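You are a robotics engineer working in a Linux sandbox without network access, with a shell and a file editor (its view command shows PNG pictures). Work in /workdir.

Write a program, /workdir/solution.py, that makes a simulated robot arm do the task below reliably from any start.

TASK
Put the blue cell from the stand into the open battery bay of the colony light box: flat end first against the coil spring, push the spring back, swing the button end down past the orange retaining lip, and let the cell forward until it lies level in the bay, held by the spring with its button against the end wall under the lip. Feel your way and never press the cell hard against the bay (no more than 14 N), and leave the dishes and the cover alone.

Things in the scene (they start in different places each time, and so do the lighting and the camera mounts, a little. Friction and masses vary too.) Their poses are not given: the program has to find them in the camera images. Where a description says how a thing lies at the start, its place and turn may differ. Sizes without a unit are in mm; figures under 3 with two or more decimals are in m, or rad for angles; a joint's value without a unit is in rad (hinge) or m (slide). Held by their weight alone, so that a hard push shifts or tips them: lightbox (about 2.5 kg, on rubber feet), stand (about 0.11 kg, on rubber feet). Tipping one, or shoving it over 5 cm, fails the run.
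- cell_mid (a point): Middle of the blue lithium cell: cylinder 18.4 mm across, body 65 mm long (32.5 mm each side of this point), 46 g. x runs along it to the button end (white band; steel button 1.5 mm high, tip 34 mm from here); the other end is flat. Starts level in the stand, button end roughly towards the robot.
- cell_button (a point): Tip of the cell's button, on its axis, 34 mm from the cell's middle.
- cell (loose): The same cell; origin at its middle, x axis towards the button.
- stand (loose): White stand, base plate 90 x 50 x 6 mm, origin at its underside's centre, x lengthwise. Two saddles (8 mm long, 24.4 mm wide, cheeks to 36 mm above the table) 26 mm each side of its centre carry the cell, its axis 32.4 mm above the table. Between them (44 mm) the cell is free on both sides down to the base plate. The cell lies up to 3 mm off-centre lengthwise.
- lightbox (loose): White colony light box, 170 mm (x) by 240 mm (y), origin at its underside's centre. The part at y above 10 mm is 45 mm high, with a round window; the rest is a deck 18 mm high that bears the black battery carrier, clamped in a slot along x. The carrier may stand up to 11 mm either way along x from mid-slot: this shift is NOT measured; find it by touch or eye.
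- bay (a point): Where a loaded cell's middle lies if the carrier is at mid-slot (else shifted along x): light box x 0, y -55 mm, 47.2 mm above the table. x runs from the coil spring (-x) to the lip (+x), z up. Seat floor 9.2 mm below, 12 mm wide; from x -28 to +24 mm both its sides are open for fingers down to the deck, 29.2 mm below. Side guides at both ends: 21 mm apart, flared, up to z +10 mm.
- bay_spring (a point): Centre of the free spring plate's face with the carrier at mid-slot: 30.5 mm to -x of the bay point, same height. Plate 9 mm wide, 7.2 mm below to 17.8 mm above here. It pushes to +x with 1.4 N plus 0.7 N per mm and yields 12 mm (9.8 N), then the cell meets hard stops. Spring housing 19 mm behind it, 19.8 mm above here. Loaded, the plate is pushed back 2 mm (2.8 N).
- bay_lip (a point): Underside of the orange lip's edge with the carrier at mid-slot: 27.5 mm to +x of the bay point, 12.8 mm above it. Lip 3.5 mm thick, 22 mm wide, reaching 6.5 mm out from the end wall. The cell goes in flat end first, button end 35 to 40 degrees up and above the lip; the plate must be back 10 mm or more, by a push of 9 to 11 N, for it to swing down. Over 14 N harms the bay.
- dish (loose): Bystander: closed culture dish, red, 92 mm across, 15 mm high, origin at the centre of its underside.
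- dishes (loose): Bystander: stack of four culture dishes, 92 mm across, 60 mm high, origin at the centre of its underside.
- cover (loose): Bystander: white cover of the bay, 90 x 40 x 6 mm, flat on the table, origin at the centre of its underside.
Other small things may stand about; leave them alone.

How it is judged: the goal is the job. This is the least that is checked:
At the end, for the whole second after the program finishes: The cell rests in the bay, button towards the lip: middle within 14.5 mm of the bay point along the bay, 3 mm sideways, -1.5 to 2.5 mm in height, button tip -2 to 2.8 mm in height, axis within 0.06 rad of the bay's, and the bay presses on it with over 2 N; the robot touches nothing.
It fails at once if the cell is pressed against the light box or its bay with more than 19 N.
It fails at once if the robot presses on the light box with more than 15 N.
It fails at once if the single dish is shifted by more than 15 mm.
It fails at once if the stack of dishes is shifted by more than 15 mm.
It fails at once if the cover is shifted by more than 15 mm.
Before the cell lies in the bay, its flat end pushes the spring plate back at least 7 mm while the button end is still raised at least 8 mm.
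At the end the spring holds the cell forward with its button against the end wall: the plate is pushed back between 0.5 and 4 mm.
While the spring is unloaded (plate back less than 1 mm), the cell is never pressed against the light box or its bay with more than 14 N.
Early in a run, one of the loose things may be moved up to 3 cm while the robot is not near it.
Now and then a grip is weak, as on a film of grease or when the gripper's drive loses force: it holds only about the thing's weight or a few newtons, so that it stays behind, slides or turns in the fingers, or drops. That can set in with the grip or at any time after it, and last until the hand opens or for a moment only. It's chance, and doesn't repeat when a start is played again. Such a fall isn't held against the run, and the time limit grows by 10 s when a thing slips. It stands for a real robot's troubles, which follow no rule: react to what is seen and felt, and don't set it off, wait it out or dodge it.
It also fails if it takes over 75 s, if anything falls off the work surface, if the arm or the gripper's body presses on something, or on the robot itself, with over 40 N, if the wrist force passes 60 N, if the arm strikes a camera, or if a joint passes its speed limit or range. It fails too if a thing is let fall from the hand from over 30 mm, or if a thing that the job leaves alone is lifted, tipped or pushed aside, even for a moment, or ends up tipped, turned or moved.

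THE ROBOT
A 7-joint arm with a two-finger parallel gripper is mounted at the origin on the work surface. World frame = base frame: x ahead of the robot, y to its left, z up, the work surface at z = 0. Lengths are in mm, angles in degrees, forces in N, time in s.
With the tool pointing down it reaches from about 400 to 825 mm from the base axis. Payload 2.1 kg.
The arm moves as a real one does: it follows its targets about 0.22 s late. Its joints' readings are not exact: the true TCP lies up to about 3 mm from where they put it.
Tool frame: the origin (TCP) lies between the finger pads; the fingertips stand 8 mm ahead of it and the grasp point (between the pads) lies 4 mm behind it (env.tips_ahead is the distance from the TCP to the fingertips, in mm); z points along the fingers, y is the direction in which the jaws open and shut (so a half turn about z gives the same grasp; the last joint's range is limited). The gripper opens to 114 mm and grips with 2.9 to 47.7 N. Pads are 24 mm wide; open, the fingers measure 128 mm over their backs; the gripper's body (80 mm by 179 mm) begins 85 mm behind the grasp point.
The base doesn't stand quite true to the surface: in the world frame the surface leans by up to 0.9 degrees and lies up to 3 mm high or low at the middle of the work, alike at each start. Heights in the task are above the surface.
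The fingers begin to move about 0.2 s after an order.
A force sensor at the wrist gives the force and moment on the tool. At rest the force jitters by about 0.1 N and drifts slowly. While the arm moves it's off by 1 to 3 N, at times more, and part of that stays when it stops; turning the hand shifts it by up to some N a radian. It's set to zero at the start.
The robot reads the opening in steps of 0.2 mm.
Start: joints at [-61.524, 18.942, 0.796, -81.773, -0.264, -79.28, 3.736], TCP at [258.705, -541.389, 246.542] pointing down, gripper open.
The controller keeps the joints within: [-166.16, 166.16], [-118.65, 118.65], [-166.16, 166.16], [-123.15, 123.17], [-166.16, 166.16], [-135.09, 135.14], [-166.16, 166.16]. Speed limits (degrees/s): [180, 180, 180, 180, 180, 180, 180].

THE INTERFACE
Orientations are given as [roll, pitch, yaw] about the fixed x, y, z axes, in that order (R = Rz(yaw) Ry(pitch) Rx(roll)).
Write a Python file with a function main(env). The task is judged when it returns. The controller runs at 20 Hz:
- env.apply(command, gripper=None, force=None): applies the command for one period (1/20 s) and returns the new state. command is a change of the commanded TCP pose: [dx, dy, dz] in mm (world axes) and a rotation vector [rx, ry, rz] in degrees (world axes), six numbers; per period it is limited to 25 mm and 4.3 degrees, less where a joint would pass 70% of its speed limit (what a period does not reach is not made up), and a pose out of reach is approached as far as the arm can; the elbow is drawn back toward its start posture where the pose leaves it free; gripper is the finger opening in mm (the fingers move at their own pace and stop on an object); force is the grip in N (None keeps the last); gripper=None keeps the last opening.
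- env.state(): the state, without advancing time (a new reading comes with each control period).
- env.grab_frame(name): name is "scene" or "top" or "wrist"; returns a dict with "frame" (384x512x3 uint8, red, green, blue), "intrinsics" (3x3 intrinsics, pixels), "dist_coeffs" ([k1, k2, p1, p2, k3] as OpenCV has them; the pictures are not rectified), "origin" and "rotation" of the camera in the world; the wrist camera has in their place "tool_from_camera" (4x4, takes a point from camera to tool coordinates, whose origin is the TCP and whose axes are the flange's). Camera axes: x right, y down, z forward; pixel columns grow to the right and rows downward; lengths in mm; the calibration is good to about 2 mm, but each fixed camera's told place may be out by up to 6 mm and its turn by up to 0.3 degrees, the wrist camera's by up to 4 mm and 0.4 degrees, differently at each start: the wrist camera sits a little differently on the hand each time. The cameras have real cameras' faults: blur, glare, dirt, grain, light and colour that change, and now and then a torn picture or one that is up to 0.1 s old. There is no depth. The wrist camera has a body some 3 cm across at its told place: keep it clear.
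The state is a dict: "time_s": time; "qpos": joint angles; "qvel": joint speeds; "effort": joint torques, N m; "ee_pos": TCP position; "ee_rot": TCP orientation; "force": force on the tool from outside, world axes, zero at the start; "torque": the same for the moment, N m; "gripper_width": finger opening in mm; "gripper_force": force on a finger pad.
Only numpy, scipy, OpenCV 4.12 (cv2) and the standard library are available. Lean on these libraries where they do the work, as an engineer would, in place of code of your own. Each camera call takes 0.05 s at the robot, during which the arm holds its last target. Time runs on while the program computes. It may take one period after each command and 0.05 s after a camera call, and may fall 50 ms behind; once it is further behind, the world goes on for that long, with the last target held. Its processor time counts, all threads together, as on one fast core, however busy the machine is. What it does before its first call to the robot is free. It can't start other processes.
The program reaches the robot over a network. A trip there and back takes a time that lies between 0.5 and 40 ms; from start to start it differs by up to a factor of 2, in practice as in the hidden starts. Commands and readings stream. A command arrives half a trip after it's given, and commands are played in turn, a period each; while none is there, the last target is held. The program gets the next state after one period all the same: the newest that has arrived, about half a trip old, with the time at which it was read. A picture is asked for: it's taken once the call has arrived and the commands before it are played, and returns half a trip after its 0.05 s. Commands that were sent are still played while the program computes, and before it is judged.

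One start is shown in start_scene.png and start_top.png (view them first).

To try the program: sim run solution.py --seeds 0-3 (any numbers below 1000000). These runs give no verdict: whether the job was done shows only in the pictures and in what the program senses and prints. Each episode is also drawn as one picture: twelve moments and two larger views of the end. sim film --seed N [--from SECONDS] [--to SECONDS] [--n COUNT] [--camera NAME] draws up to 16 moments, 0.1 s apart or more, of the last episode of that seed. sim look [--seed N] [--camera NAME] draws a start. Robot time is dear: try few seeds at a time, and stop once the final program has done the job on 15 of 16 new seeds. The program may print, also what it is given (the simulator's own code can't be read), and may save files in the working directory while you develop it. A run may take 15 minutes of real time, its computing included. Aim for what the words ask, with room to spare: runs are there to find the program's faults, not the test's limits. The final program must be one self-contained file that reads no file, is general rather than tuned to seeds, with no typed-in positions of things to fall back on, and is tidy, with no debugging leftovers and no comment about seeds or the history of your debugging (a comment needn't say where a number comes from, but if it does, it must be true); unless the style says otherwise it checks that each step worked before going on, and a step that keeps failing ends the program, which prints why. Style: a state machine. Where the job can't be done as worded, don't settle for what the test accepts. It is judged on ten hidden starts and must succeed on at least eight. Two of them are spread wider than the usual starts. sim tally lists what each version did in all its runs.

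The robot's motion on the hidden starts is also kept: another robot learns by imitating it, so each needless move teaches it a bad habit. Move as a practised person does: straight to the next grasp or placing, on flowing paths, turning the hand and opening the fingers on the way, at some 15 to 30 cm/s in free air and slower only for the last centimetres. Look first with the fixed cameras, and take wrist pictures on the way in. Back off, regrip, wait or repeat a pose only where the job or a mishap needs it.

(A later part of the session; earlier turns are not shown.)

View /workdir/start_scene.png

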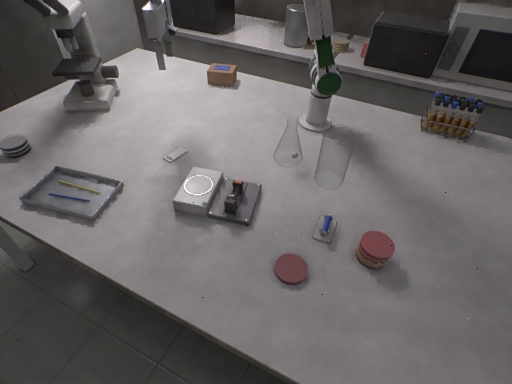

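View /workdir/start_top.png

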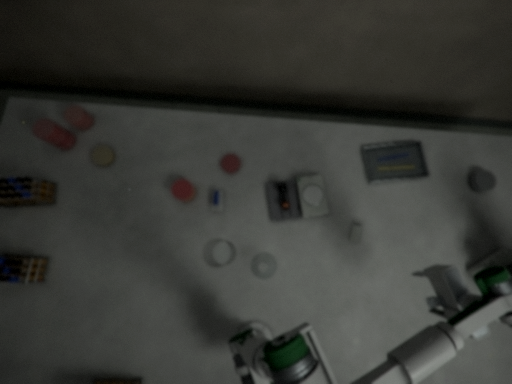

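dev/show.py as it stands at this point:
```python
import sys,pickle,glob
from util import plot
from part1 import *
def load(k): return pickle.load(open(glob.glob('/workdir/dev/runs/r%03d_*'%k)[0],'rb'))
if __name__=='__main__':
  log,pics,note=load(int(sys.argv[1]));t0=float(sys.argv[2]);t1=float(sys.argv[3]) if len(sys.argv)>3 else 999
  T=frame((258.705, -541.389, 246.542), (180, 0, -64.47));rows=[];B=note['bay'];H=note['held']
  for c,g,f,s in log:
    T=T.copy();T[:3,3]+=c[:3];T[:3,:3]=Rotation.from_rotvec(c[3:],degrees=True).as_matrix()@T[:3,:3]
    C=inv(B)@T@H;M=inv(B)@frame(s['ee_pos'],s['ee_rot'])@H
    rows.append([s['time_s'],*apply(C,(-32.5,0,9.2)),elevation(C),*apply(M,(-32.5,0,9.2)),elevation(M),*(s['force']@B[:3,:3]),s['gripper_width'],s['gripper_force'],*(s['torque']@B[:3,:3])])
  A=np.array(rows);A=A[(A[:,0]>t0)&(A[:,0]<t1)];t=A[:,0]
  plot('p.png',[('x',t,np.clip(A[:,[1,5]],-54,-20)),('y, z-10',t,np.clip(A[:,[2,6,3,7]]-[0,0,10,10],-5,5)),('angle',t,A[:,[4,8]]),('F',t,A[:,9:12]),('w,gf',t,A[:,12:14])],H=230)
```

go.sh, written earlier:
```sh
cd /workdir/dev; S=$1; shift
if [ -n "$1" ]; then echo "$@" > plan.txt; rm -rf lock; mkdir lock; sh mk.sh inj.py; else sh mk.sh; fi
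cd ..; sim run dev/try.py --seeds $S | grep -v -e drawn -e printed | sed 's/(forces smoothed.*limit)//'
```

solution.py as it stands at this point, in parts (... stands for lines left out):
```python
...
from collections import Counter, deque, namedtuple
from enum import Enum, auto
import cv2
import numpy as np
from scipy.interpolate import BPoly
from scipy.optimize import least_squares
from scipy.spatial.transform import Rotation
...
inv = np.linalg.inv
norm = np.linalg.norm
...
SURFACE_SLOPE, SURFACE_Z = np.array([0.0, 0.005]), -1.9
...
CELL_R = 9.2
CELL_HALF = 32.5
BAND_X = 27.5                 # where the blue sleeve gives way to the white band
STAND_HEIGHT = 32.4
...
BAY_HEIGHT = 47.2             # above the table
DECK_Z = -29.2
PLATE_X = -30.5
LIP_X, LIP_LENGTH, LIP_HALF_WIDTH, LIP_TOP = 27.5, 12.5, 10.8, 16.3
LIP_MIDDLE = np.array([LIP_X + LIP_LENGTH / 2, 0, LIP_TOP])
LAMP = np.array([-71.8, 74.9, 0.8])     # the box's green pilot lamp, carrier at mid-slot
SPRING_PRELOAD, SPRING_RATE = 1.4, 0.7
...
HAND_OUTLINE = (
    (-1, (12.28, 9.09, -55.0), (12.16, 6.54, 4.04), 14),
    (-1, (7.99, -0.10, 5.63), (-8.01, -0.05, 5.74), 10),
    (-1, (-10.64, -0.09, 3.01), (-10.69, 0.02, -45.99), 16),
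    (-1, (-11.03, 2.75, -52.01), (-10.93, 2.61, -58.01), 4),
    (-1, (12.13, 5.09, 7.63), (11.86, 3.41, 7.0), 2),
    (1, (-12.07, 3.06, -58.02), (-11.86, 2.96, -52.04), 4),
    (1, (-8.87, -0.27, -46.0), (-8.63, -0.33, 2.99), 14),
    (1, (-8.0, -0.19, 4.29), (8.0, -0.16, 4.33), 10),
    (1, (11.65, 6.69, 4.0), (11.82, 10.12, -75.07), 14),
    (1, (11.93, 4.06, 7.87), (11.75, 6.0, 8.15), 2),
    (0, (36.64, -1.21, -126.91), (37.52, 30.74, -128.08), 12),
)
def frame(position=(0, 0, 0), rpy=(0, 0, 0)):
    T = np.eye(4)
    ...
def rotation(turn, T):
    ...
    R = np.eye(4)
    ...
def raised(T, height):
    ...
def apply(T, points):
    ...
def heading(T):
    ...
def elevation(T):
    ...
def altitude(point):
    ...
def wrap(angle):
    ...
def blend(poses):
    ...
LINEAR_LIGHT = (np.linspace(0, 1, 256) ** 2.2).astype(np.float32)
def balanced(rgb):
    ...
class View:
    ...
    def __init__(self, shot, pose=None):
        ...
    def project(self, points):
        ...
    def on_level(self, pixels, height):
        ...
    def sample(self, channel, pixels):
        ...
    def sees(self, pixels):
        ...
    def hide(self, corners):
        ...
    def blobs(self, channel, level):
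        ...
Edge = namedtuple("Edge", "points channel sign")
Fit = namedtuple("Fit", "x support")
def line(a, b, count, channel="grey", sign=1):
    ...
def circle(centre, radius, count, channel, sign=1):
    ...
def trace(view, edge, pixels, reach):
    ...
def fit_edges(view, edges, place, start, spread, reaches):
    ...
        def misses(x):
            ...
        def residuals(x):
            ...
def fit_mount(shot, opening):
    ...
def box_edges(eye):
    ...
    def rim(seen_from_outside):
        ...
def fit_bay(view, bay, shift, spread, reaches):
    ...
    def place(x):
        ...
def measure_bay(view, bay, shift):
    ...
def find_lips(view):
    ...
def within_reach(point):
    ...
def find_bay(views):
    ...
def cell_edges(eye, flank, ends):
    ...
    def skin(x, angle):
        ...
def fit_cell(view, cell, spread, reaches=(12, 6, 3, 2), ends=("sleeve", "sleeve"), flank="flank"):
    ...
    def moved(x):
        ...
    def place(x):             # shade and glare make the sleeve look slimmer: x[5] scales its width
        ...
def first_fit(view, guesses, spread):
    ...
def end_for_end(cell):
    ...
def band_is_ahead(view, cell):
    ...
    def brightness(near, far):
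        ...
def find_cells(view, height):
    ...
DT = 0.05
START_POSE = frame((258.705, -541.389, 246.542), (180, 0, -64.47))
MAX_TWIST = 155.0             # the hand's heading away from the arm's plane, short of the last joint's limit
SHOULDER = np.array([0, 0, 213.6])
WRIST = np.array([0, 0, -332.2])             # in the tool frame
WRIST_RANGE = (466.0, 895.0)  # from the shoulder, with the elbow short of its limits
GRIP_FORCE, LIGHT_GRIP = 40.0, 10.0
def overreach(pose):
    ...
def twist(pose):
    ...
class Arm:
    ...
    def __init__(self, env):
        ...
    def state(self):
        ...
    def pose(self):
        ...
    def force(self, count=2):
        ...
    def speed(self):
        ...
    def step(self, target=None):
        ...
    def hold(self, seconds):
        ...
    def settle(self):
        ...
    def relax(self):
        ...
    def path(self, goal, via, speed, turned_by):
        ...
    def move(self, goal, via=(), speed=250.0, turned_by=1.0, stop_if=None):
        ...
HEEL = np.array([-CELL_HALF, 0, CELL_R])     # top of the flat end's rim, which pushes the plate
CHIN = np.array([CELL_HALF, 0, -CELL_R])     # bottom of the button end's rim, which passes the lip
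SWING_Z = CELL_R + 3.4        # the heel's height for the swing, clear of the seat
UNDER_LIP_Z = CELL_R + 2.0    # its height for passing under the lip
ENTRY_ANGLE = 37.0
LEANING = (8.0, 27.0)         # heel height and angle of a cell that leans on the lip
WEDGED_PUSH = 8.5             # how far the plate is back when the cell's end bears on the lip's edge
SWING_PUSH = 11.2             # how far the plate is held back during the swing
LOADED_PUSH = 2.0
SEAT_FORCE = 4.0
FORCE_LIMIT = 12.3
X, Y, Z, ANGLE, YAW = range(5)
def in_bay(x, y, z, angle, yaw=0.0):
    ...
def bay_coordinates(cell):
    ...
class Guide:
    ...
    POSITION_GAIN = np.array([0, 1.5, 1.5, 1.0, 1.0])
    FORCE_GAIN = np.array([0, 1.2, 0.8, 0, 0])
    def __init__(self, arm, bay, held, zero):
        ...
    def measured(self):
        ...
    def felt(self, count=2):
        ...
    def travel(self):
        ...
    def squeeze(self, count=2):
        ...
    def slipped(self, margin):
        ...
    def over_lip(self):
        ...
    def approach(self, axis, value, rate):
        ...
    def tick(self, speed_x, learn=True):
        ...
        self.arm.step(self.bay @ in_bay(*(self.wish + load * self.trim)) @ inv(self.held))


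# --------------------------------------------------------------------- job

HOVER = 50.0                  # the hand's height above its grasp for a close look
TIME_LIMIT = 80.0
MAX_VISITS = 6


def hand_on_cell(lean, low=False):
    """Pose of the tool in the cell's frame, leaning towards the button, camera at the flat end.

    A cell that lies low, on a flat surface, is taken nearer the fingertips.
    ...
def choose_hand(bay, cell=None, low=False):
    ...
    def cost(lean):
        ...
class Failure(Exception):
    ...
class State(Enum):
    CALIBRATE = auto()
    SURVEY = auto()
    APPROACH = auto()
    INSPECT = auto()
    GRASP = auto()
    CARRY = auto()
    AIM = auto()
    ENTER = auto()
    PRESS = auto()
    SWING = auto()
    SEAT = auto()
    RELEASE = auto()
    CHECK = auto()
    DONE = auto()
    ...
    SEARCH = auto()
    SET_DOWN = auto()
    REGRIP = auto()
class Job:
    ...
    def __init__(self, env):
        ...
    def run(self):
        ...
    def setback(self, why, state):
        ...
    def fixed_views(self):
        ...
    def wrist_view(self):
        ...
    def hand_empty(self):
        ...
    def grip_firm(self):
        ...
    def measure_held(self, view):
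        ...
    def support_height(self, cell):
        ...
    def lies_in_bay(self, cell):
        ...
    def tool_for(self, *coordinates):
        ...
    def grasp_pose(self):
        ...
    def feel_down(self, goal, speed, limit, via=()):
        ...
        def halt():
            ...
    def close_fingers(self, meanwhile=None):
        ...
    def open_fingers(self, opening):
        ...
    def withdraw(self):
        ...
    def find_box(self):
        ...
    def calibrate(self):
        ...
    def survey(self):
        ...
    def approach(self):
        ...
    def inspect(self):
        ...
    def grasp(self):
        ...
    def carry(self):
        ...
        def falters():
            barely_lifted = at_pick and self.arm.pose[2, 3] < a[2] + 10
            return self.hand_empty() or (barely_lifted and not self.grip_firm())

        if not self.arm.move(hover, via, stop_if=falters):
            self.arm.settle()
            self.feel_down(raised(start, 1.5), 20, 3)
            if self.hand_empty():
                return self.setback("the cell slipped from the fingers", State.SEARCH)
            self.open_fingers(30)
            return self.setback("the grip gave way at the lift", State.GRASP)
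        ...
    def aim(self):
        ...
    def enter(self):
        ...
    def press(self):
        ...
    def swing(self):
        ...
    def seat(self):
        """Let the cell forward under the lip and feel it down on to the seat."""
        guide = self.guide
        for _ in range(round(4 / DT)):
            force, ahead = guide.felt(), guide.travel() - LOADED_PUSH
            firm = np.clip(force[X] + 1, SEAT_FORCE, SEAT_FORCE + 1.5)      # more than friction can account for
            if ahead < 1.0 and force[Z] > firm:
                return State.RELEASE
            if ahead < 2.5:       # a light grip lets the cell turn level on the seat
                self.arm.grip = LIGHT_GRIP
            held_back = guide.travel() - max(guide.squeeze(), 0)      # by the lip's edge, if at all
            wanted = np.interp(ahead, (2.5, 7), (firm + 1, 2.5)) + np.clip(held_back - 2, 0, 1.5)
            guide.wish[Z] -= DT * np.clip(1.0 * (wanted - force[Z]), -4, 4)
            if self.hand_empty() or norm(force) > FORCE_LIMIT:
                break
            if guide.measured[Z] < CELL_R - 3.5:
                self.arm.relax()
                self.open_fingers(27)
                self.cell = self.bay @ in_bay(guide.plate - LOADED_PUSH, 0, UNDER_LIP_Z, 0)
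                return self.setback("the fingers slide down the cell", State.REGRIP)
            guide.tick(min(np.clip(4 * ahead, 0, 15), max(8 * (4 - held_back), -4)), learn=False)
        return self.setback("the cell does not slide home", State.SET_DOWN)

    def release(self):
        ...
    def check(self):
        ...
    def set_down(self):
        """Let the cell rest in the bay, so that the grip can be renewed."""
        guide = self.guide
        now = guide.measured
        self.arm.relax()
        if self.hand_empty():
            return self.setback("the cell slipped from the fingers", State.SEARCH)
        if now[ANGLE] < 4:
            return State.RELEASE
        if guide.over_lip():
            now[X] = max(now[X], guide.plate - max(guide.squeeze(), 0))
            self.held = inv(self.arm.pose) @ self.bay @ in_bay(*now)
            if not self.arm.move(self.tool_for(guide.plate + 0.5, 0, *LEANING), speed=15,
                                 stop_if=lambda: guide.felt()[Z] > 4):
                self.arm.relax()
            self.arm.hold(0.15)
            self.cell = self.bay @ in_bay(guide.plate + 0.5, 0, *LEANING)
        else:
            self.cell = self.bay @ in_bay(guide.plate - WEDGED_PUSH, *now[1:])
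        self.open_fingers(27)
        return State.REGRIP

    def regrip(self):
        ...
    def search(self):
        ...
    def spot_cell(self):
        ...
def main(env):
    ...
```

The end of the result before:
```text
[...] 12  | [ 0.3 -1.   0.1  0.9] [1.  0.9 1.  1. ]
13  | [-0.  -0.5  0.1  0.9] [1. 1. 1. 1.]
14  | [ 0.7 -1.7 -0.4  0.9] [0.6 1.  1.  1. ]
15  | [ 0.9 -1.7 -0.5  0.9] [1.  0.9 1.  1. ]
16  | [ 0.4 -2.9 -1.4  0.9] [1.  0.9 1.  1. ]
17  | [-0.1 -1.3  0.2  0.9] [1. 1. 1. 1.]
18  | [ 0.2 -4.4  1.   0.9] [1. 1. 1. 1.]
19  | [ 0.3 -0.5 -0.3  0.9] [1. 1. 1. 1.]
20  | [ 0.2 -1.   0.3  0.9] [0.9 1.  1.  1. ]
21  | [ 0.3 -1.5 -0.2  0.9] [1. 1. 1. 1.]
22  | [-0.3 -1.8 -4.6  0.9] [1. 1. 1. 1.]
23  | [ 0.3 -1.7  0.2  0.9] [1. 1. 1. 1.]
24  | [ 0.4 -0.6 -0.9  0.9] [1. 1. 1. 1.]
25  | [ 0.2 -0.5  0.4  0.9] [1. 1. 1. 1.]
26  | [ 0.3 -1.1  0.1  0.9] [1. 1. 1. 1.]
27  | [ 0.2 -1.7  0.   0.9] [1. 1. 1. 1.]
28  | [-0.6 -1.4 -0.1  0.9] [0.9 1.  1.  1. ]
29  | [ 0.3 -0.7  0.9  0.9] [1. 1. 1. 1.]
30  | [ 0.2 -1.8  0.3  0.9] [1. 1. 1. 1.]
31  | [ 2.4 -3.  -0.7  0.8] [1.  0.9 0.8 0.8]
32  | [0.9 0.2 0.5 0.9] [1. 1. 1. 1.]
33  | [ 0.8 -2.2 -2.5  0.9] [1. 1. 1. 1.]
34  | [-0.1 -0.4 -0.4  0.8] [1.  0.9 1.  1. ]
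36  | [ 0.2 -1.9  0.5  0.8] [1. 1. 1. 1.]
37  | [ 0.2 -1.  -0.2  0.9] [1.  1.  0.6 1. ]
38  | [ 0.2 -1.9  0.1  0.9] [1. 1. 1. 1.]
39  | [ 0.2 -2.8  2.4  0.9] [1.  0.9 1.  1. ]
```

```bash
cd /workdir/dev && python3 - <<'E'
s=open('part2.py').read()
def rep(a,b):
    global s
    assert s.count(a)==1,a
    s=s.replace(a,b)
rep('''            guide.tick(min(np.clip(4 * ahead, 0, 15), max(8 * (4 - held_back), -4)), learn=False)
''','''            back = 4 if guide.travel() < self.push - 1.5 else 0
            guide.tick(min(np.clip(4 * ahead, 0, 15), max(8 * (4 - held_back), -back)), learn=False)
''')
open('part2.py','w').write(s)
E
sh go.sh 4,25,26,27 none:never:0 grease:seat:0.3 grease:seat:1.0 drop:carry:1.0
```

```text
seed 4: ran (19.17 s, 0.23 s of it while the program computed)
  peaks : {'wrist_N': 11.07, 'joint_speed': 0.34}
    INJECT none never 0.0
       4.7 inspect [412.52 236.53  31.45] -158.8 F0[ 1.33 -0.04 -0.19]
       6.2 grasp held[ 2.63  0.   -4.31] y-0.41
       8.7 aim held[ 2.5  -0.   -3.95] -0.0 bay[532.99 -94.23  45.66][ -0.26   0.14 164.32] s1.2 F1[ 0.98 -0.45 -0.76]
      11.8 press [-41.     0.33  12.21  37.6    0.  ] F[ 8.28  0.1  -1.38] plate -31.0 trim[-0.35 -0.87 -0.49  0.14] max8.6
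      14.2 swing [-41.62   0.13  12.     0.83  -0.01] F[ 9.74 -0.23  3.21] plate -31.0 trim[-0.57  3.84 -1.44  0.19] max11.3
      16.3 seat [-32.47  -0.41   8.56  -0.49   0.07] F[ 1.43 -0.07  4.15] plate -31.0 trim[-0.57  3.84 -1.44  0.19] max10.8
      17.8 check F3[ 1.03 -0.16 -0.04] [ 4.04 -1.12  0.02 -0.03  1.1   0.93] [1.   1.   0.58]
    The cell is loaded.
    /workdir/dev/runs/r040_76.pkl
seed 25: ran (25.35 s, 0.38 s of it while the program computed)
  peaks : {'wrist_N': 10.97, 'joint_speed': 0.28}
    INJECT drop carry 1.0
       4.2 inspect [440.33 174.09  31.6 ] 158.4 F0[-0.04  0.09  0.03]
       5.7 grasp held[ 2.32  0.   -4.35] y-0.96
      fault at 6.74
    7.4 s: the grip gave way at the lift; next GRASP
       8.2 grasp held[ 1.52  0.   -3.83] y-0.11
    9.5 s: the grip gave way at the lift; next GRASP
      10.3 grasp held[ 1.57  0.   -3.89] y-0.16
    11.8 s: the grip gave way at the lift; next GRASP
      12.6 grasp held[ 1.48  0.   -3.83] y-0.21
      15.4 aim held[ 5.71 -0.1  -2.52] -0.4 bay[ 504.25 -235.07   42.85][ -0.07   0.51 174.77] s-9.9 F1[-0.17  0.15 -0.19]
      18.4 press [-42.35  -0.01  12.31  37.55  -0.11] F[ 8.33 -1.14 -0.77] plate -32.3 trim[-1.27 -0.57 -0.48  0.01] max8.5
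      20.8 swing [-42.8   -0.15  11.99   0.8    0.03] F[10.04 -1.46  3.13] plate -32.3 trim[-4.71  3.68 -1.54  0.23] max11.0
      22.4 seat [-34.74   0.05  10.58  -0.63  -0.  ] F[3.   0.33 4.07] plate -32.3 trim[-4.71  3.68 -1.54  0.23] max11.1
      24.0 check F3[-0.1   0.25 -0.05] [4.64 0.23 0.   0.04 0.17 0.92] [1.   1.   0.67]
    The cell is loaded.
    /workdir/dev/runs/r043_7.pkl
seed 26: ran (22.37 s, 0.19 s of it while the program computed)
  peaks : {'wrist_N': 11.11, 'joint_speed': 0.36}
    INJECT grease seat 1.0
       4.9 inspect [440.12 203.89  31.49] -177.1 F0[-0.12  0.38 -0.23]
       6.4 grasp held[ 2.29  0.   -4.22] y-0.15
       8.8 aim held[ 1.72  0.   -4.1 ] 0.0 bay[ 470.34 -119.83   44.23][  -0.44    0.45 -171.8 ] s8.8 F1[-0.34  0.09 -0.63]
      11.9 press [-42.52  -0.04  12.51  37.6   -0.12] F[ 8.16 -1.15 -1.09] plate -32.8 trim[-1.1  -0.79 -0.43  0.04] max8.4
      14.3 swing [-43.5   -0.15  12.22   0.94   0.22] F[ 9.85 -1.83  3.96] plate -32.8 trim[-4.95  3.1  -1.43  0.16] max10.9
      fault at 15.4
    17.6 s: the fingers slide down the cell; next REGRIP
      17.6 seat [-36.08  -6.54   4.39  -0.42   0.27] F[0.02 1.68 1.08] plate -32.8 trim[-4.95  3.1  -1.43  0.16] max11.0
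      18.6 regrip 
      19.4 seat [-34.97   0.35  10.57  -0.14  -0.04] F[-0.26 -2.87  4.6 ] plate -32.8 trim[0. 0. 0. 0.] max5.8
      21.0 check F3[ 0.14  0.08 -0.21] [ 4.21  0.4   0.   -0.   -0.73  0.94] [1.   1.   0.58]
    The cell is loaded.
    /workdir/dev/runs/r042_816.pkl
seed 27: ran (20.34 s, 0.13 s of it while the program computed)
  peaks : {'wrist_N': 10.39, 'joint_speed': 0.37}
    INJECT grease seat 0.3
       3.9 inspect [452.75  52.93  30.79] 168.2 F0[-0.35  0.69 -0.11]
       5.4 grasp held[ 2.51  0.   -4.4 ] y-0.46
       7.7 aim held[ 2.27  0.   -4.42] -0.2 bay[ 485.7  -234.28   42.17][ -0.23   0.34 173.21] s10.8 F1[-0.38  0.94 -0.7 ]
      10.9 press [-43.81   0.26  12.6   37.57  -0.13] F[ 8.26 -1.38 -0.76] plate -33.9 trim[-1.39 -0.86 -0.43  0.04] max8.4
      13.3 swing [-44.65   0.08  13.1    0.81   0.06] F[ 9.17 -1.01  3.59] plate -33.9 trim[-5.07  3.33 -1.52  0.31] max11.0
      fault at 13.67
    17.3 s: the cell does not slide home; next SET_DOWN
      17.3 seat [-47.21  -1.64  12.39  -1.91   0.18] F[3.13 3.8  2.57] plate -33.9 trim[-5.07  3.33 -1.52  0.31] max10.1
      17.4 set_down 
      19.0 check F3[-0.34  0.97 -0.09] [ 5.56 -2.06  0.04  0.04 -0.26  0.93] [1.   1.   0.67]
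    The cell is loaded.
    /workdir/dev/runs/r041_965.pkl
4 run
```

```bash
cd /workdir/dev && python3 show.py 41 13 18.5 && cp p.png p1.png; python3 show.py 42 14 20; python3 - <<'E'
from show import *
log,_,_=load(43)
for c,g,f,s in log:
    if 5.2<s['time_s']<13.5 and round(s['time_s']*20)%2==0: print(round(s['time_s'],2),g,f,round(s['gripper_width'],1),round(s['gripper_force'],1),np.round(s['ee_pos'],1),np.round(s['force'],1))
E
```

View /workdir/dev/p1.png

View /workdir/dev/p.png

```text
5.22 34 40.0 34.1 0.0 [439.4 174.5  31. ] [-0.3  0.4 -0. ]
5.32 8 40.0 34.1 0.0 [439.4 174.4  29. ] [0.1 0.1 0.1]
5.59 8 40.0 23.5 0.0 [438.5 173.9  27.2] [-0.1  0.  -0.1]
5.69 8 40.0 16.4 40.0 [438.3 173.8  27. ] [0.1 0.2 1. ]
5.79 8 40.0 16.4 40.0 [438.3 173.8  27. ] [0.1 0.1 0.2]
5.89 8 40.0 16.9 10.9 [438.4 174.   27.2] [-0.3  0.1 -0.6]
5.99 8 40.0 16.9 9.5 [438.6 174.1  28.6] [-0.2  0.4 -0.5]
6.09 8 40.0 16.9 9.5 [439.  174.2  30.2] [-0.5  0.3 -0.6]
6.19 8 40.0 16.9 9.5 [439.1 174.2  31.2] [-0.2  0.6 -0.2]
6.29 8 40.0 16.9 9.5 [439.2 174.3  31.8] [-0.1  0.  -0.1]
6.39 8 40.0 16.9 9.5 [439.3 174.4  32.4] [-0.1  0.  -0.1]
6.49 8 40.0 16.9 9.5 [439.3 174.3  32.7] [-0.2 -0.1 -0.3]
6.59 8 40.0 16.9 9.5 [439.8 174.5  32.9] [-1.2 -0.8 -0.3]
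6.69 8 40.0 16.9 9.5 [441.1 174.8  32.4] [-1.1 -0.9  0.2]
6.79 21 40.0 16.9 9.5 [441.2 173.9  31.2] [-1.1 -0.4 -0. ]
6.89 21 40.0 16.9 9.5 [441.1 173.8  30.4] [-0.3 -0.4  0.3]
6.99 21 40.0 20.7 0.0 [440.6 174.8  29.9] [-0.3  0.1  0.4]
7.09 21 40.0 21.0 0.0 [439.7 175.4  29.5] [-0.3  0.1  0. ]
7.19 30 40.0 21.0 0.0 [439.  175.6  29.2] [-0.   0.3  0.2]
7.29 30 40.0 21.0 0.0 [438.7 175.3  28.9] [0.  0.4 0.8]
7.39 30 40.0 23.2 0.0 [438.4 174.6  28.6] [-0.3  0.2  0. ]
7.49 34 40.0 29.1 0.0 [438.  174.1  28.4] [-0.3  0.5  0.6]
7.59 34 40.0 29.9 0.0 [437.9 173.8  28.2] [-0.4  0.2  0.3]
7.69 34 40.0 33.2 0.0 [438.5 174.   28.1] [-0.1  0.3  0.1]
7.79 34 40.0 33.9 0.0 [438.8 174.1  27.8] [0.  0.3 0.2]
8.12 8 40.0 23.5 0.0 [439.3 174.4  27.6] [0.  0.3 0.3]
8.22 8 40.0 16.4 40.0 [439.3 174.4  27.6] [-0.1  0.1  0.4]
8.32 8 40.0 16.4 40.0 [439.3 174.4  27.6] [-0.2  0.2  0.3]
8.42 8 40.0 17.0 5.3 [439.3 174.5  27.7] [-0.   0.2 -0.2]
8.52 8 40.0 17.0 2.3 [439.2 174.5  28.8] [-0.2  0.1 -0.2]
8.62 8 40.0 17.0 2.3 [439.1 174.5  29.9] [-0.4 -0.2 -0.2]
8.72 8 40.0 17.0 2.3 [439.2 174.5  30.7] [-0.2  0.1  0.1]
8.82 8 40.0 17.0 2.3 [439.4 174.2  31.4] [-0.2  0.3 -0. ]
8.92 8 40.0 17.0 2.3 [439.4 174.1  31.9] [ 0.2  0.2 -0. ]
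9.02 8 40.0 17.0 2.3 [440.2 174.2  32.3] [-0.6 -0.8  0.1]
9.12 8 40.0 17.0 2.3 [441.6 173.6  32.3] [-0.1 -1.3  0.4]
9.22 30 40.0 17.0 2.3 [441.1 173.8  31.7] [-0.1 -1.2  0.5]
9.32 30 40.0 17.0 2.3 [440.7 174.1  31.2] [-0.1 -1.   0.2]
9.42 30 40.0 24.4 0.0 [440.6 175.4  30.7] [-0.4 -0.2  0.4]
9.52 34 40.0 29.4 0.0 [439.8 176.3  30.1] [-0.2  0.2 -0.3]
9.62 34 40.0 29.9 0.0 [439.4 176.4  29.7] [-0.4 -0.1 -0. ]
9.72 34 40.0 31.9 0.0 [439.3 175.6  29.2] [-0.3 -0.   0.1]
9.82 34 40.0 33.7 0.0 [439.5 175.2  28.6] [-0.1 -0.  -0. ]
9.92 8 40.0 33.9 0.0 [439.3 174.8  28. ] [-0.1 -0.1 -0. ]
10.18 8 40.0 24.7 0.0 [439.3 174.4  27.6] [-0.2 -0.1  0.1]
10.28 8 40.0 16.4 40.0 [439.3 174.3  27.5] [-0.1  0.3  0.3]
10.38 8 40.0 16.4 40.0 [439.2 174.3  27.5] [0.1 0.2 0.6]
10.48 8 40.0 17.0 7.1 [439.2 174.3  27.5] [0.  0.1 0.5]
10.58 8 40.0 16.5 40.3 [437.7 174.2  27.6] [-0.  -0.1 -0.5]
10.68 8 40.0 16.4 40.0 [436.8 173.9  28.7] [-0.4  0.  -0.6]
10.78 8 40.0 16.4 40.0 [437.4 174.4  29.9] [ 0.   0.3 -0.1]
10.88 8 40.0 16.4 40.0 [438.1 174.5  31. ] [-0.4  0.2  0.1]
10.98 8 40.0 16.4 40.0 [438.6 174.3  31.7] [-0.5 -0.  -0.3]
11.08 8 40.0 16.4 40.0 [439.1 174.1  32.1] [-0.2  0.  -0.6]
11.18 8 40.0 16.4 40.0 [439.4 173.7  32.4] [-0.  -0.1 -0.2]
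11.28 8 40.0 16.4 40.0 [440.2 173.5  32.6] [-0.2  0.2 -0.6]
11.38 8 40.0 16.4 40.0 [441.6 173.5  32.8] [-0.3 -0.3  0.3]
11.48 30 40.0 16.4 40.0 [441.7 173.6  32.3] [-0.2 -1.2  0.4]
11.58 30 40.0 16.4 40.0 [441.4 173.9  31.8] [-0.1 -1.1  0.2]
11.68 30 40.0 18.5 0.0 [440.7 174.3  30.9] [ 0.1 -0.5  0.4]
11.78 30 40.0 27.9 0.0 [440.2 175.6  30.3] [-0.1  0.1  0.4]
11.88 34 40.0 29.7 0.0 [439.5 176.3  29.8] [-0.2  0.1  0.3]
11.98 34 40.0 29.9 0.0 [439.3 176.1  29.4] [-0.1 -0.1  0.2]
12.08 34 40.0 33.2 0.0 [439.3 175.4  28.8] [-0.2 -0.1 -0. ]
12.18 34 40.0 33.9 0.0 [439.3 175.   28.2] [ 0.1  0.2 -0.1]
12.4 8 40.0 33.9 0.0 [439.4 174.5  27.7] [-0.  -0.1 -0.2]
12.5 8 40.0 24.7 0.0 [439.4 174.4  27.7] [-0.3  0.1 -0.1]
12.6 8 40.0 16.4 40.0 [439.3 174.3  27.6] [-0.6 -0.1  0.4]
12.7 8 40.0 16.4 40.0 [439.3 174.3  27.6] [-0.2 -0.1  0.4]
12.8 8 40.0 16.4 40.0 [439.3 174.3  27.6] [ 0.1 -0.1  0.6]
12.9 8 40.0 16.4 40.0 [439.  174.3  27.7] [ 0.4  0.1 -0.4]
13.0 8 40.0 16.4 40.0 [435.8 172.9  31.8] [-0.1  0.1 -1.5]
13.1 8 40.0 16.4 40.0 [436.  172.1  42.4] [-0.5  0.1 -1.1]
13.2 8 40.0 16.4 40.0 [436.9 169.9  58.2] [ 0.1  1.6 -0.2]
13.3 8 40.0 16.4 40.0 [439.6 163.   76.7] [0.2 0.9 0.1]
13.4 8 40.0 16.4 40.0 [443.8 151.2  93.8] [-0.3 -0.   0.4]
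```

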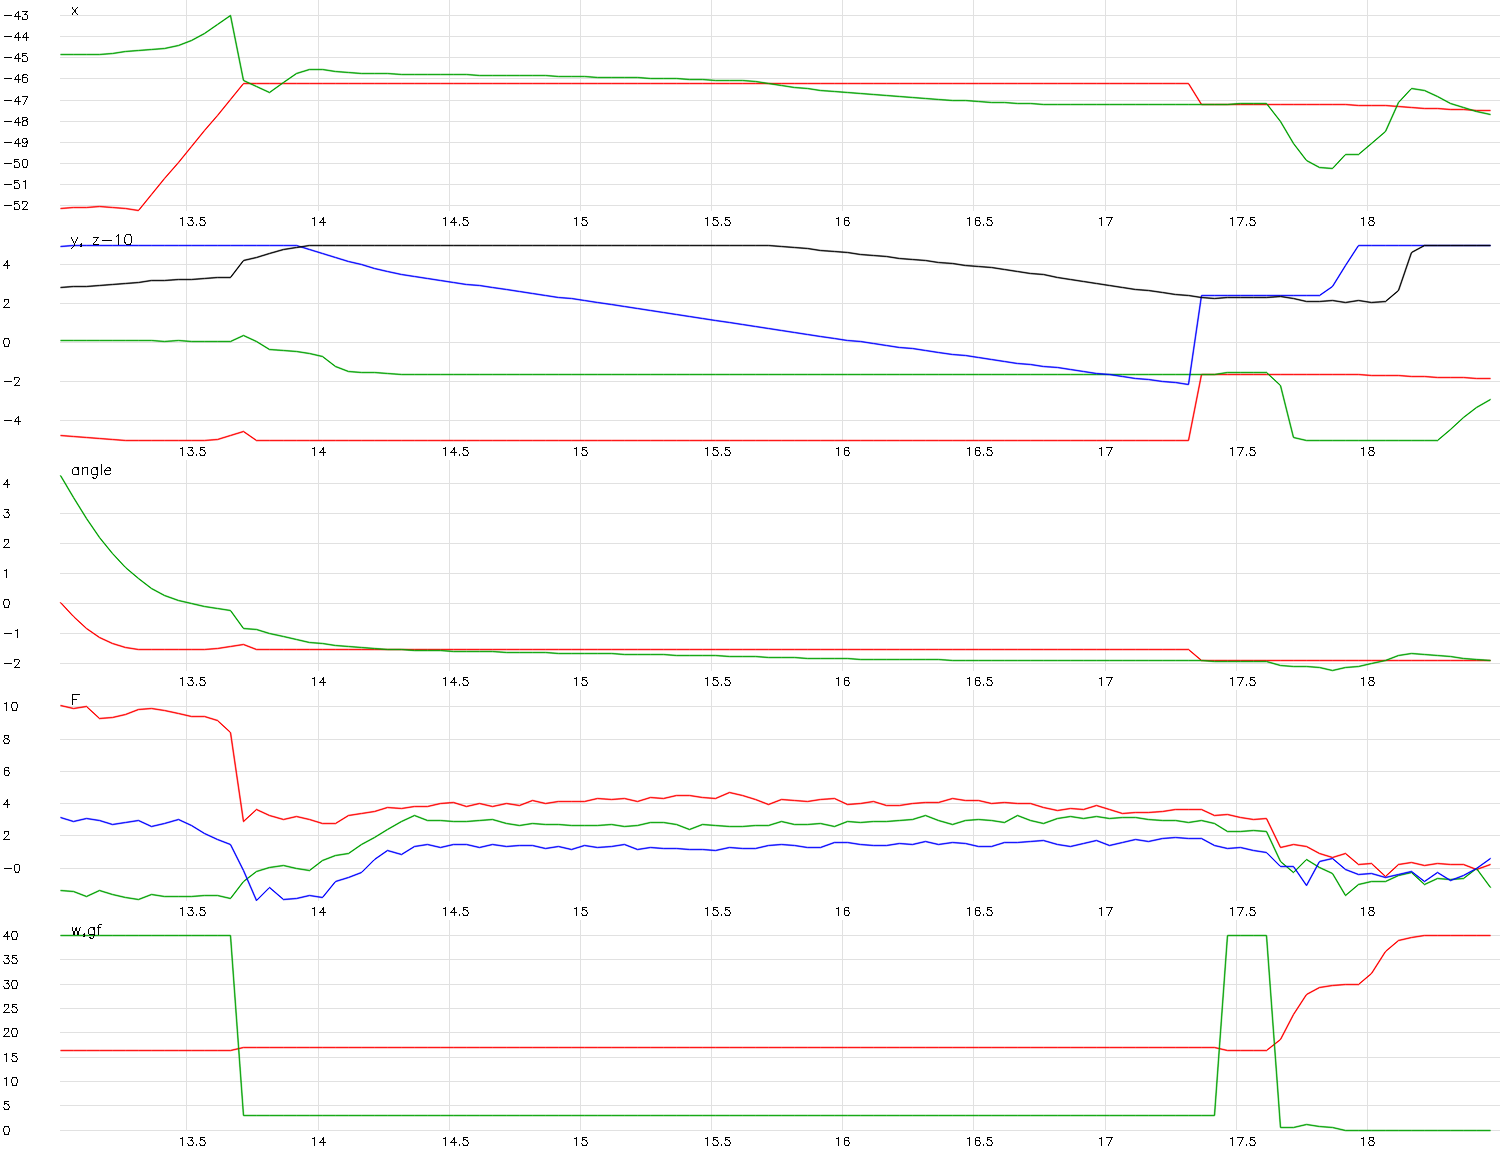

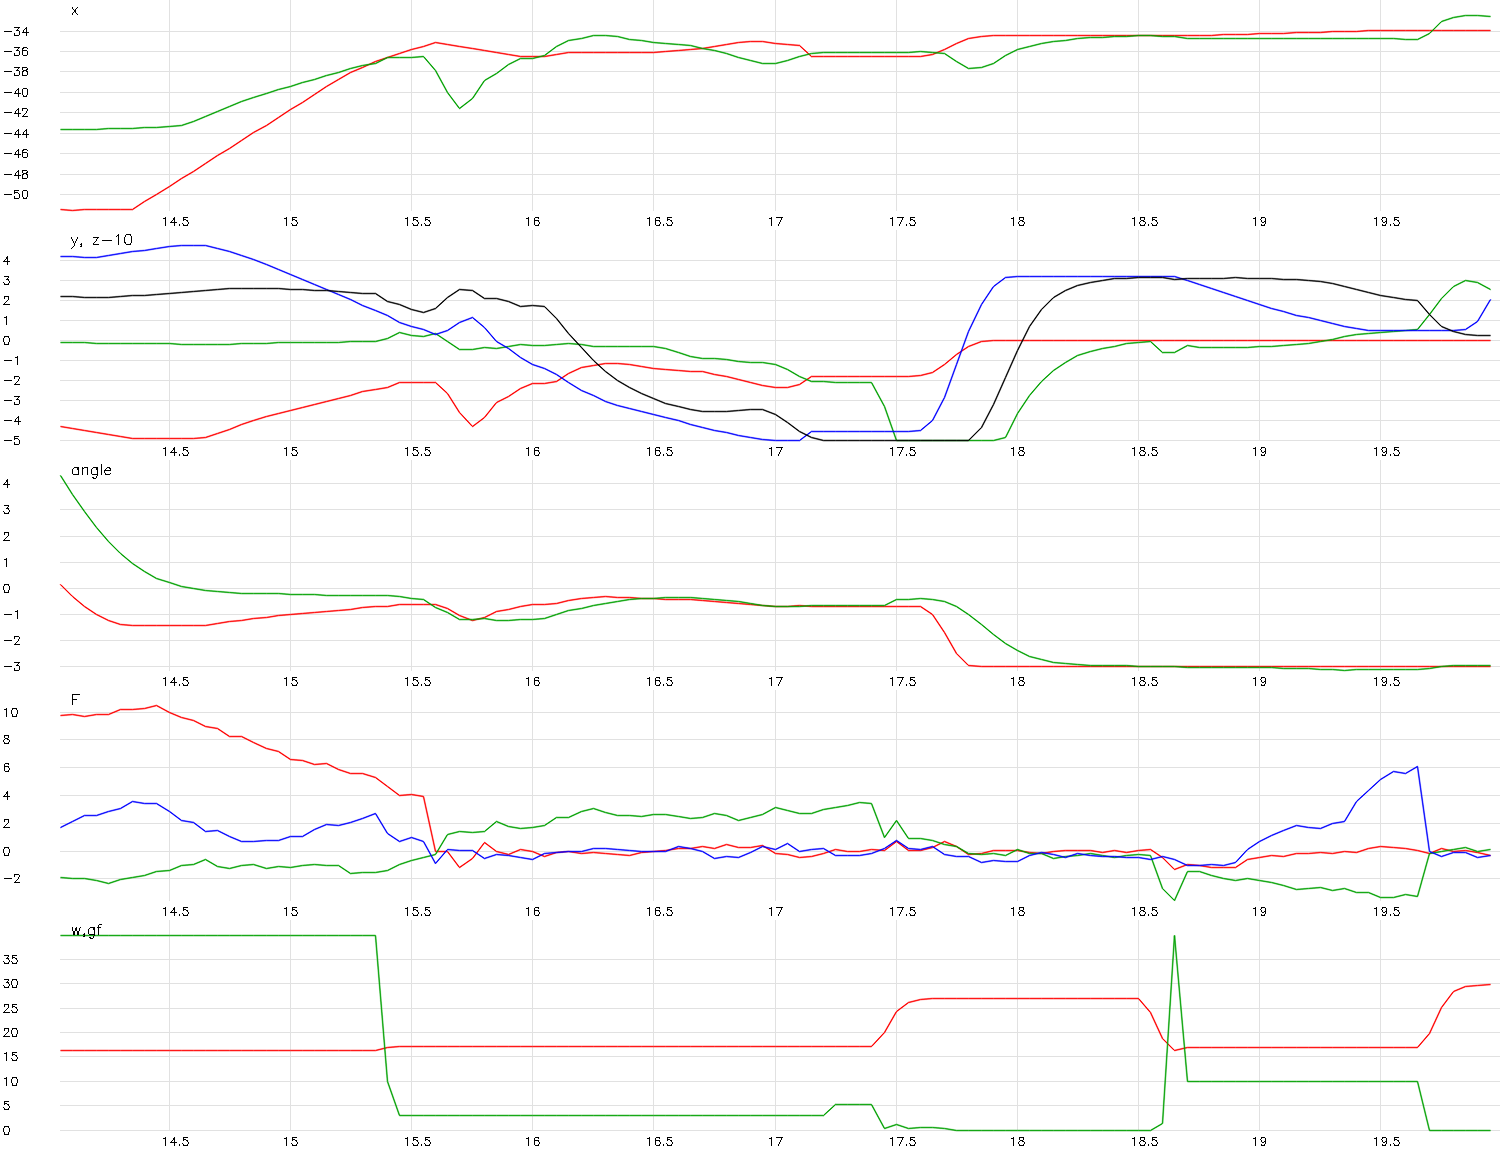

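```bash
cd /workdir/dev && python3 - <<'E'
s=open('part2.py').read()
def rep(a,b):
    global s
    assert s.count(a)==1,a
    s=s.replace(a,b)
rep('''            if guide.measured[Z] < CELL_R - 3.5:
                self.arm.relax()
                self.open_fingers(27)
                self.cell = self.bay @ in_bay(guide.plate - LOADED_PUSH, 0, UNDER_LIP_Z, 0)
                return self.setback("the fingers slide down the cell", State.REGRIP)
            back = 4 if guide.travel() < self.push - 1.5 else 0
            guide.tick(min(np.clip(4 * ahead, 0, 15), max(8 * (4 - held_back), -back)), learn=False)
''','''            if held_back > 6.5 or guide.measured[Z] < CELL_R - 3.5:
                return self.setback("the cell slides in the fingers", State.SET_DOWN)
            guide.tick(min(np.clip(4 * ahead, 0, 15), max(8 * (4 - held_back), -4)), learn=False)
''')
rep('''        if now[ANGLE] < 4:
            return State.RELEASE
        if guide.over_lip():''','''        if now[ANGLE] < 4:
            self.cell = self.bay @ in_bay(guide.plate - LOADED_PUSH, 0, UNDER_LIP_Z, 0)
        elif guide.over_lip():''')
rep('''"the grip gave way at the lift", State.GRASP)''','''"the grip gave way at the lift", State.INSPECT)''')
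rep('MAX_VISITS = 6','MAX_VISITS = 8')
open('part2.py','w').write(s)
E
sh go.sh 28-31 grease:seat:0.3 weak:carry:0.05 drop:carry:0.75 drop:carry:1.5
```

```text
seed 28: ran (55.13 s, 1.11 s of it while the program computed)
  peaks : {'wrist_N': 10.34, 'joint_speed': 0.37}
    INJECT grease seat 0.3
       4.9 inspect [467.   342.49  32.04] -178.3 F0[-0.08  0.41  0.21]
       6.4 grasp held[ 2.95  0.   -4.15] y-0.69
       8.7 aim held[ 2.33  0.   -4.14] 0.1 bay[560.8   64.09  45.51][ -0.1    0.25 161.55] s-9.4 F1[ 0.56 -0.19 -0.77]
      11.7 press [-41.33   0.36  12.09  37.49  -0.03] F[ 8.13  0.88 -0.49] plate -31.5 trim[-0.22  0.24 -0.39  0.08] max8.3
      14.1 swing [-42.62  -0.11  12.19   0.57   0.03] F[10.49 -0.1   2.26] plate -31.5 trim[ 1.27  4.47 -1.28  0.08] max11.3
      fault at 14.43
    14.5 s: the cell slides in the fingers; next SET_DOWN
      14.5 seat [-43.54  -0.3   14.07  -0.95   0.19] F[ 3.59  0.17 -0.76] plate -31.5 trim[ 1.27  4.47 -1.28  0.08] max10.7
      15.0 set_down 
      16.2 regrip 
      17.7 seat [-33.64  -0.48   7.86  -0.11   0.01] F[ 0.42 -0.3   4.02] plate -31.5 trim[0. 0. 0. 0.] max4.4
    19.3 s: the cell is not home yet; next REGRIP
      19.3 check F3[-0.07  0.18  0.17] [-0.22  1.   -0.01  0.06  1.59  0.88] [0.96 0.79 0.92]
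      21.5 regrip 
    22.2 s: the cell slides in the fingers; next SET_DOWN
      22.2 press [-37.12   1.49  10.42  35.14   0.14] F[ 0.26 -0.32  1.56] plate -29.3 trim[-0.91  0.57 -0.21 -0.05] max5.6
    22.3 s: the cell slipped from the fingers; next SEARCH
      22.3 set_down 
      24.5 search 
    26.0 s: the cell's outline is unclear; next INSPECT
      26.0 inspect [520.63  22.56  25.41] 173.3 F0[-0.04  0.2   0.04]
    26.2 s: the cell's outline is unclear; next SEARCH
      26.2 inspect [520.63  22.56  25.41] 173.3 F0[-0.02  0.08 -0.03]
      29.4 search 
    29.4 s: the cell is not home yet; next REGRIP
      29.4 check F3[-0.12  0.25  0.19] [ 0.01  2.56 -0.03  0.07  1.6   0.89] [0.96 0.79 0.83]
      31.7 regrip 
    32.4 s: the cell slides in the fingers; next SET_DOWN
      32.4 press [-34.49   1.91   9.56  35.51   0.48] F[2.31 0.08 0.95] plate -27.7 trim[-0.94  0.89 -0.23 -0.06] max5.9
    32.5 s: the cell slipped from the fingers; next SEARCH
      32.5 set_down 
      34.7 search 
    36.2 s: the cell's outline is unclear; next INSPECT
      36.2 inspect [518.04  22.93  25.41] 174.6 F0[-0.08  0.22 -0.05]
    36.4 s: the cell's outline is unclear; next SEARCH
      36.4 inspect [518.04  22.93  25.41] 174.6 F0[-0.06  0.14  0.14]
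      39.6 search 
    39.7 s: the cell is not home yet; next REGRIP
      39.7 check F3[-0.35 -0.    0.12] [-0.43  3.03 -0.03  0.08  2.12  0.89] [0.96 0.83 0.58]
      41.9 regrip 
    42.7 s: the cell slides in the fingers; next SET_DOWN
      42.7 press [-34.42   2.09   9.16  35.55   0.67] F[ 1.02 -0.24  0.92] plate -28.8 trim[-1.14  0.89 -0.23  0.08] max6.1
    42.8 s: the cell slipped from the fingers; next SEARCH
      42.8 set_down 
      44.9 search 
    46.4 s: the cell's outline is unclear; next INSPECT
      46.4 inspect [517.75  23.09  25.41] 171.5 F0[ 0.02 -0.1   0.1 ]
    46.6 s: the cell's outline is unclear; next SEARCH
      46.6 inspect [517.75  23.09  25.41] 171.5 F0[ 0.08 -0.11  0.16]
      47.4 search 
      48.8 inspect [566.57  59.38  53.48] -18.2 F0[-0.06  0.07  0.02]
    Stopped: INSPECT keeps failing: the cell's outline is unclear
    /workdir/dev/runs/r047_605.pkl
seed 29: ran (24.99 s, 0.33 s of it while the program computed)
  peaks : {'wrist_N': 11.04, 'joint_speed': 0.48}
    INJECT drop carry 0.75
       3.9 inspect [501.88  80.33  31.02] 152.8 F0[-0.6   0.5  -0.16]
       5.5 grasp held[ 2.52  0.   -4.11] y-0.98
      fault at 6.25
    7.6 s: the cell slipped from the fingers; next SEARCH
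       8.8 search 
      10.5 inspect [506.98 -30.06   7.18] 173.2 F0[-0.94  0.35  0.18]
      13.1 grasp held[1.55 0.   2.21] y-0.08
      15.0 aim held[1.45 0.   2.19] -0.1 bay[ 548.37 -172.46   43.19][ -0.18   0.55 170.77] s-5.8 F1[-1.79  0.64 -0.21]
      18.2 press [-43.8    0.15  12.52  37.58  -0.02] F[ 8.35 -0.51 -0.86] plate -33.7 trim[-0.39 -0.63 -0.43 -0.08] max8.5
      20.6 swing [-44.46  -0.04  12.69   0.79  -0.07] F[ 9.66 -0.69  4.11] plate -33.7 trim[-3.06  3.98 -1.5   0.13] max11.1
      22.1 seat [-36.09   0.14  11.73  -0.7   -0.03] F[2.16 0.41 4.17] plate -33.7 trim[-3.06  3.98 -1.5   0.13] max10.3
      23.6 check F3[-1.23  0.35 -0.15] [ 4.05 -0.57  0.02 -0.01 -0.14  0.98] [0.96 1.   0.92]
    The cell is loaded.
    /workdir/dev/runs/r045_19.pkl
seed 30: ran (24.97 s, 0.3 s of it while the program computed)
  peaks : {'wrist_N': 18.58, 'joint_speed': 0.4}
    INJECT drop carry 1.5
       4.0 inspect [485.49 106.75  31.14] 174.2 F0[-0.38 -0.35 -0.17]
       5.5 grasp held[ 2.42  0.   -4.17] y-0.41
      fault at 7.07
    8.0 s: the cell slipped from the fingers; next SEARCH
      10.0 search 
      11.0 inspect [485.8  106.68  31.14] 174.1 F0[-0.29 -0.48 -0.4 ]
      12.5 grasp held[ 1.39  0.   -3.63] y0.04
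      14.7 aim held[ 0.96  0.   -3.47] -0.1 bay[ 465.83 -163.35   43.22][  -0.06    0.78 -175.8 ] s7.6 F1[ 0.04 -0.23 -0.15]
      17.8 press [-42.42   0.05  12.31  37.55  -0.11] F[ 8.2  -1.15 -0.85] plate -32.5 trim[-0.97 -0.64 -0.41  0.03] max8.4
      20.2 swing [-43.33   0.01  12.33   0.74   0.14] F[ 9.96 -1.74  3.76] plate -32.5 trim[-5.    3.11 -1.46  0.12] max11.0
      22.0 seat [-34.59   0.02  10.85  -0.72  -0.03] F[0.93 1.17 4.11] plate -32.5 trim[-5.    3.11 -1.46  0.12] max10.7
      23.6 check F3[-0.2  -0.43 -0.15] [ 3.75 -0.45  0.01  0.05  0.24  0.94] [1.   1.   0.75]
    The cell is loaded.
    /workdir/dev/runs/r046_760.pkl
seed 31: ran (21.57 s, 0.18 s of it while the program computed)
  peaks : {'wrist_N': 11.1, 'joint_speed': 0.39}
    INJECT weak carry 0.05
       5.0 inspect [492.31 240.19  31.37] -152.8 F0[-1.14  0.1  -0.14]
       6.5 grasp held[ 2.76  0.   -3.96] y0.10
      fault at 6.61
    7.6 s: the grip gave way at the lift; next INSPECT
       7.7 inspect [493.96 241.46  31.15] -152.6 F0[-0.74 -0.12 -0.09]
       8.5 grasp held[ 1.49  0.   -3.59] y-0.06
      10.8 aim held[ 1.98 -0.   -3.59] 0.1 bay[590.99 -45.32  47.05][  -0.04    0.11 -179.93] s2.4 F1[-0.46  0.23 -0.68]
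      13.8 press [-40.65   0.21  12.09  37.54  -0.02] F[ 8.13 -0.37 -0.29] plate -30.7 trim[-0.06  0.05 -0.42 -0.01] max8.4
      16.2 swing [-41.87   0.04  12.44   0.65  -0.38] F[10.11 -0.59  3.1 ] plate -30.7 trim[-1.39  4.58 -1.38  0.14] max11.7
      18.6 seat [-32.02  -0.49   7.69  -0.58   0.06] F[0.1  0.03 4.34] plate -30.7 trim[-1.39  4.58 -1.38  0.14] max10.7
      20.2 check F3[-0.89  0.07 -0.23] [ 3.06 -0.92  0.01 -0.    1.21  0.94] [1. 1. 1.]
    The cell is loaded.
    /workdir/dev/runs/r044_313.pkl
4 run
```

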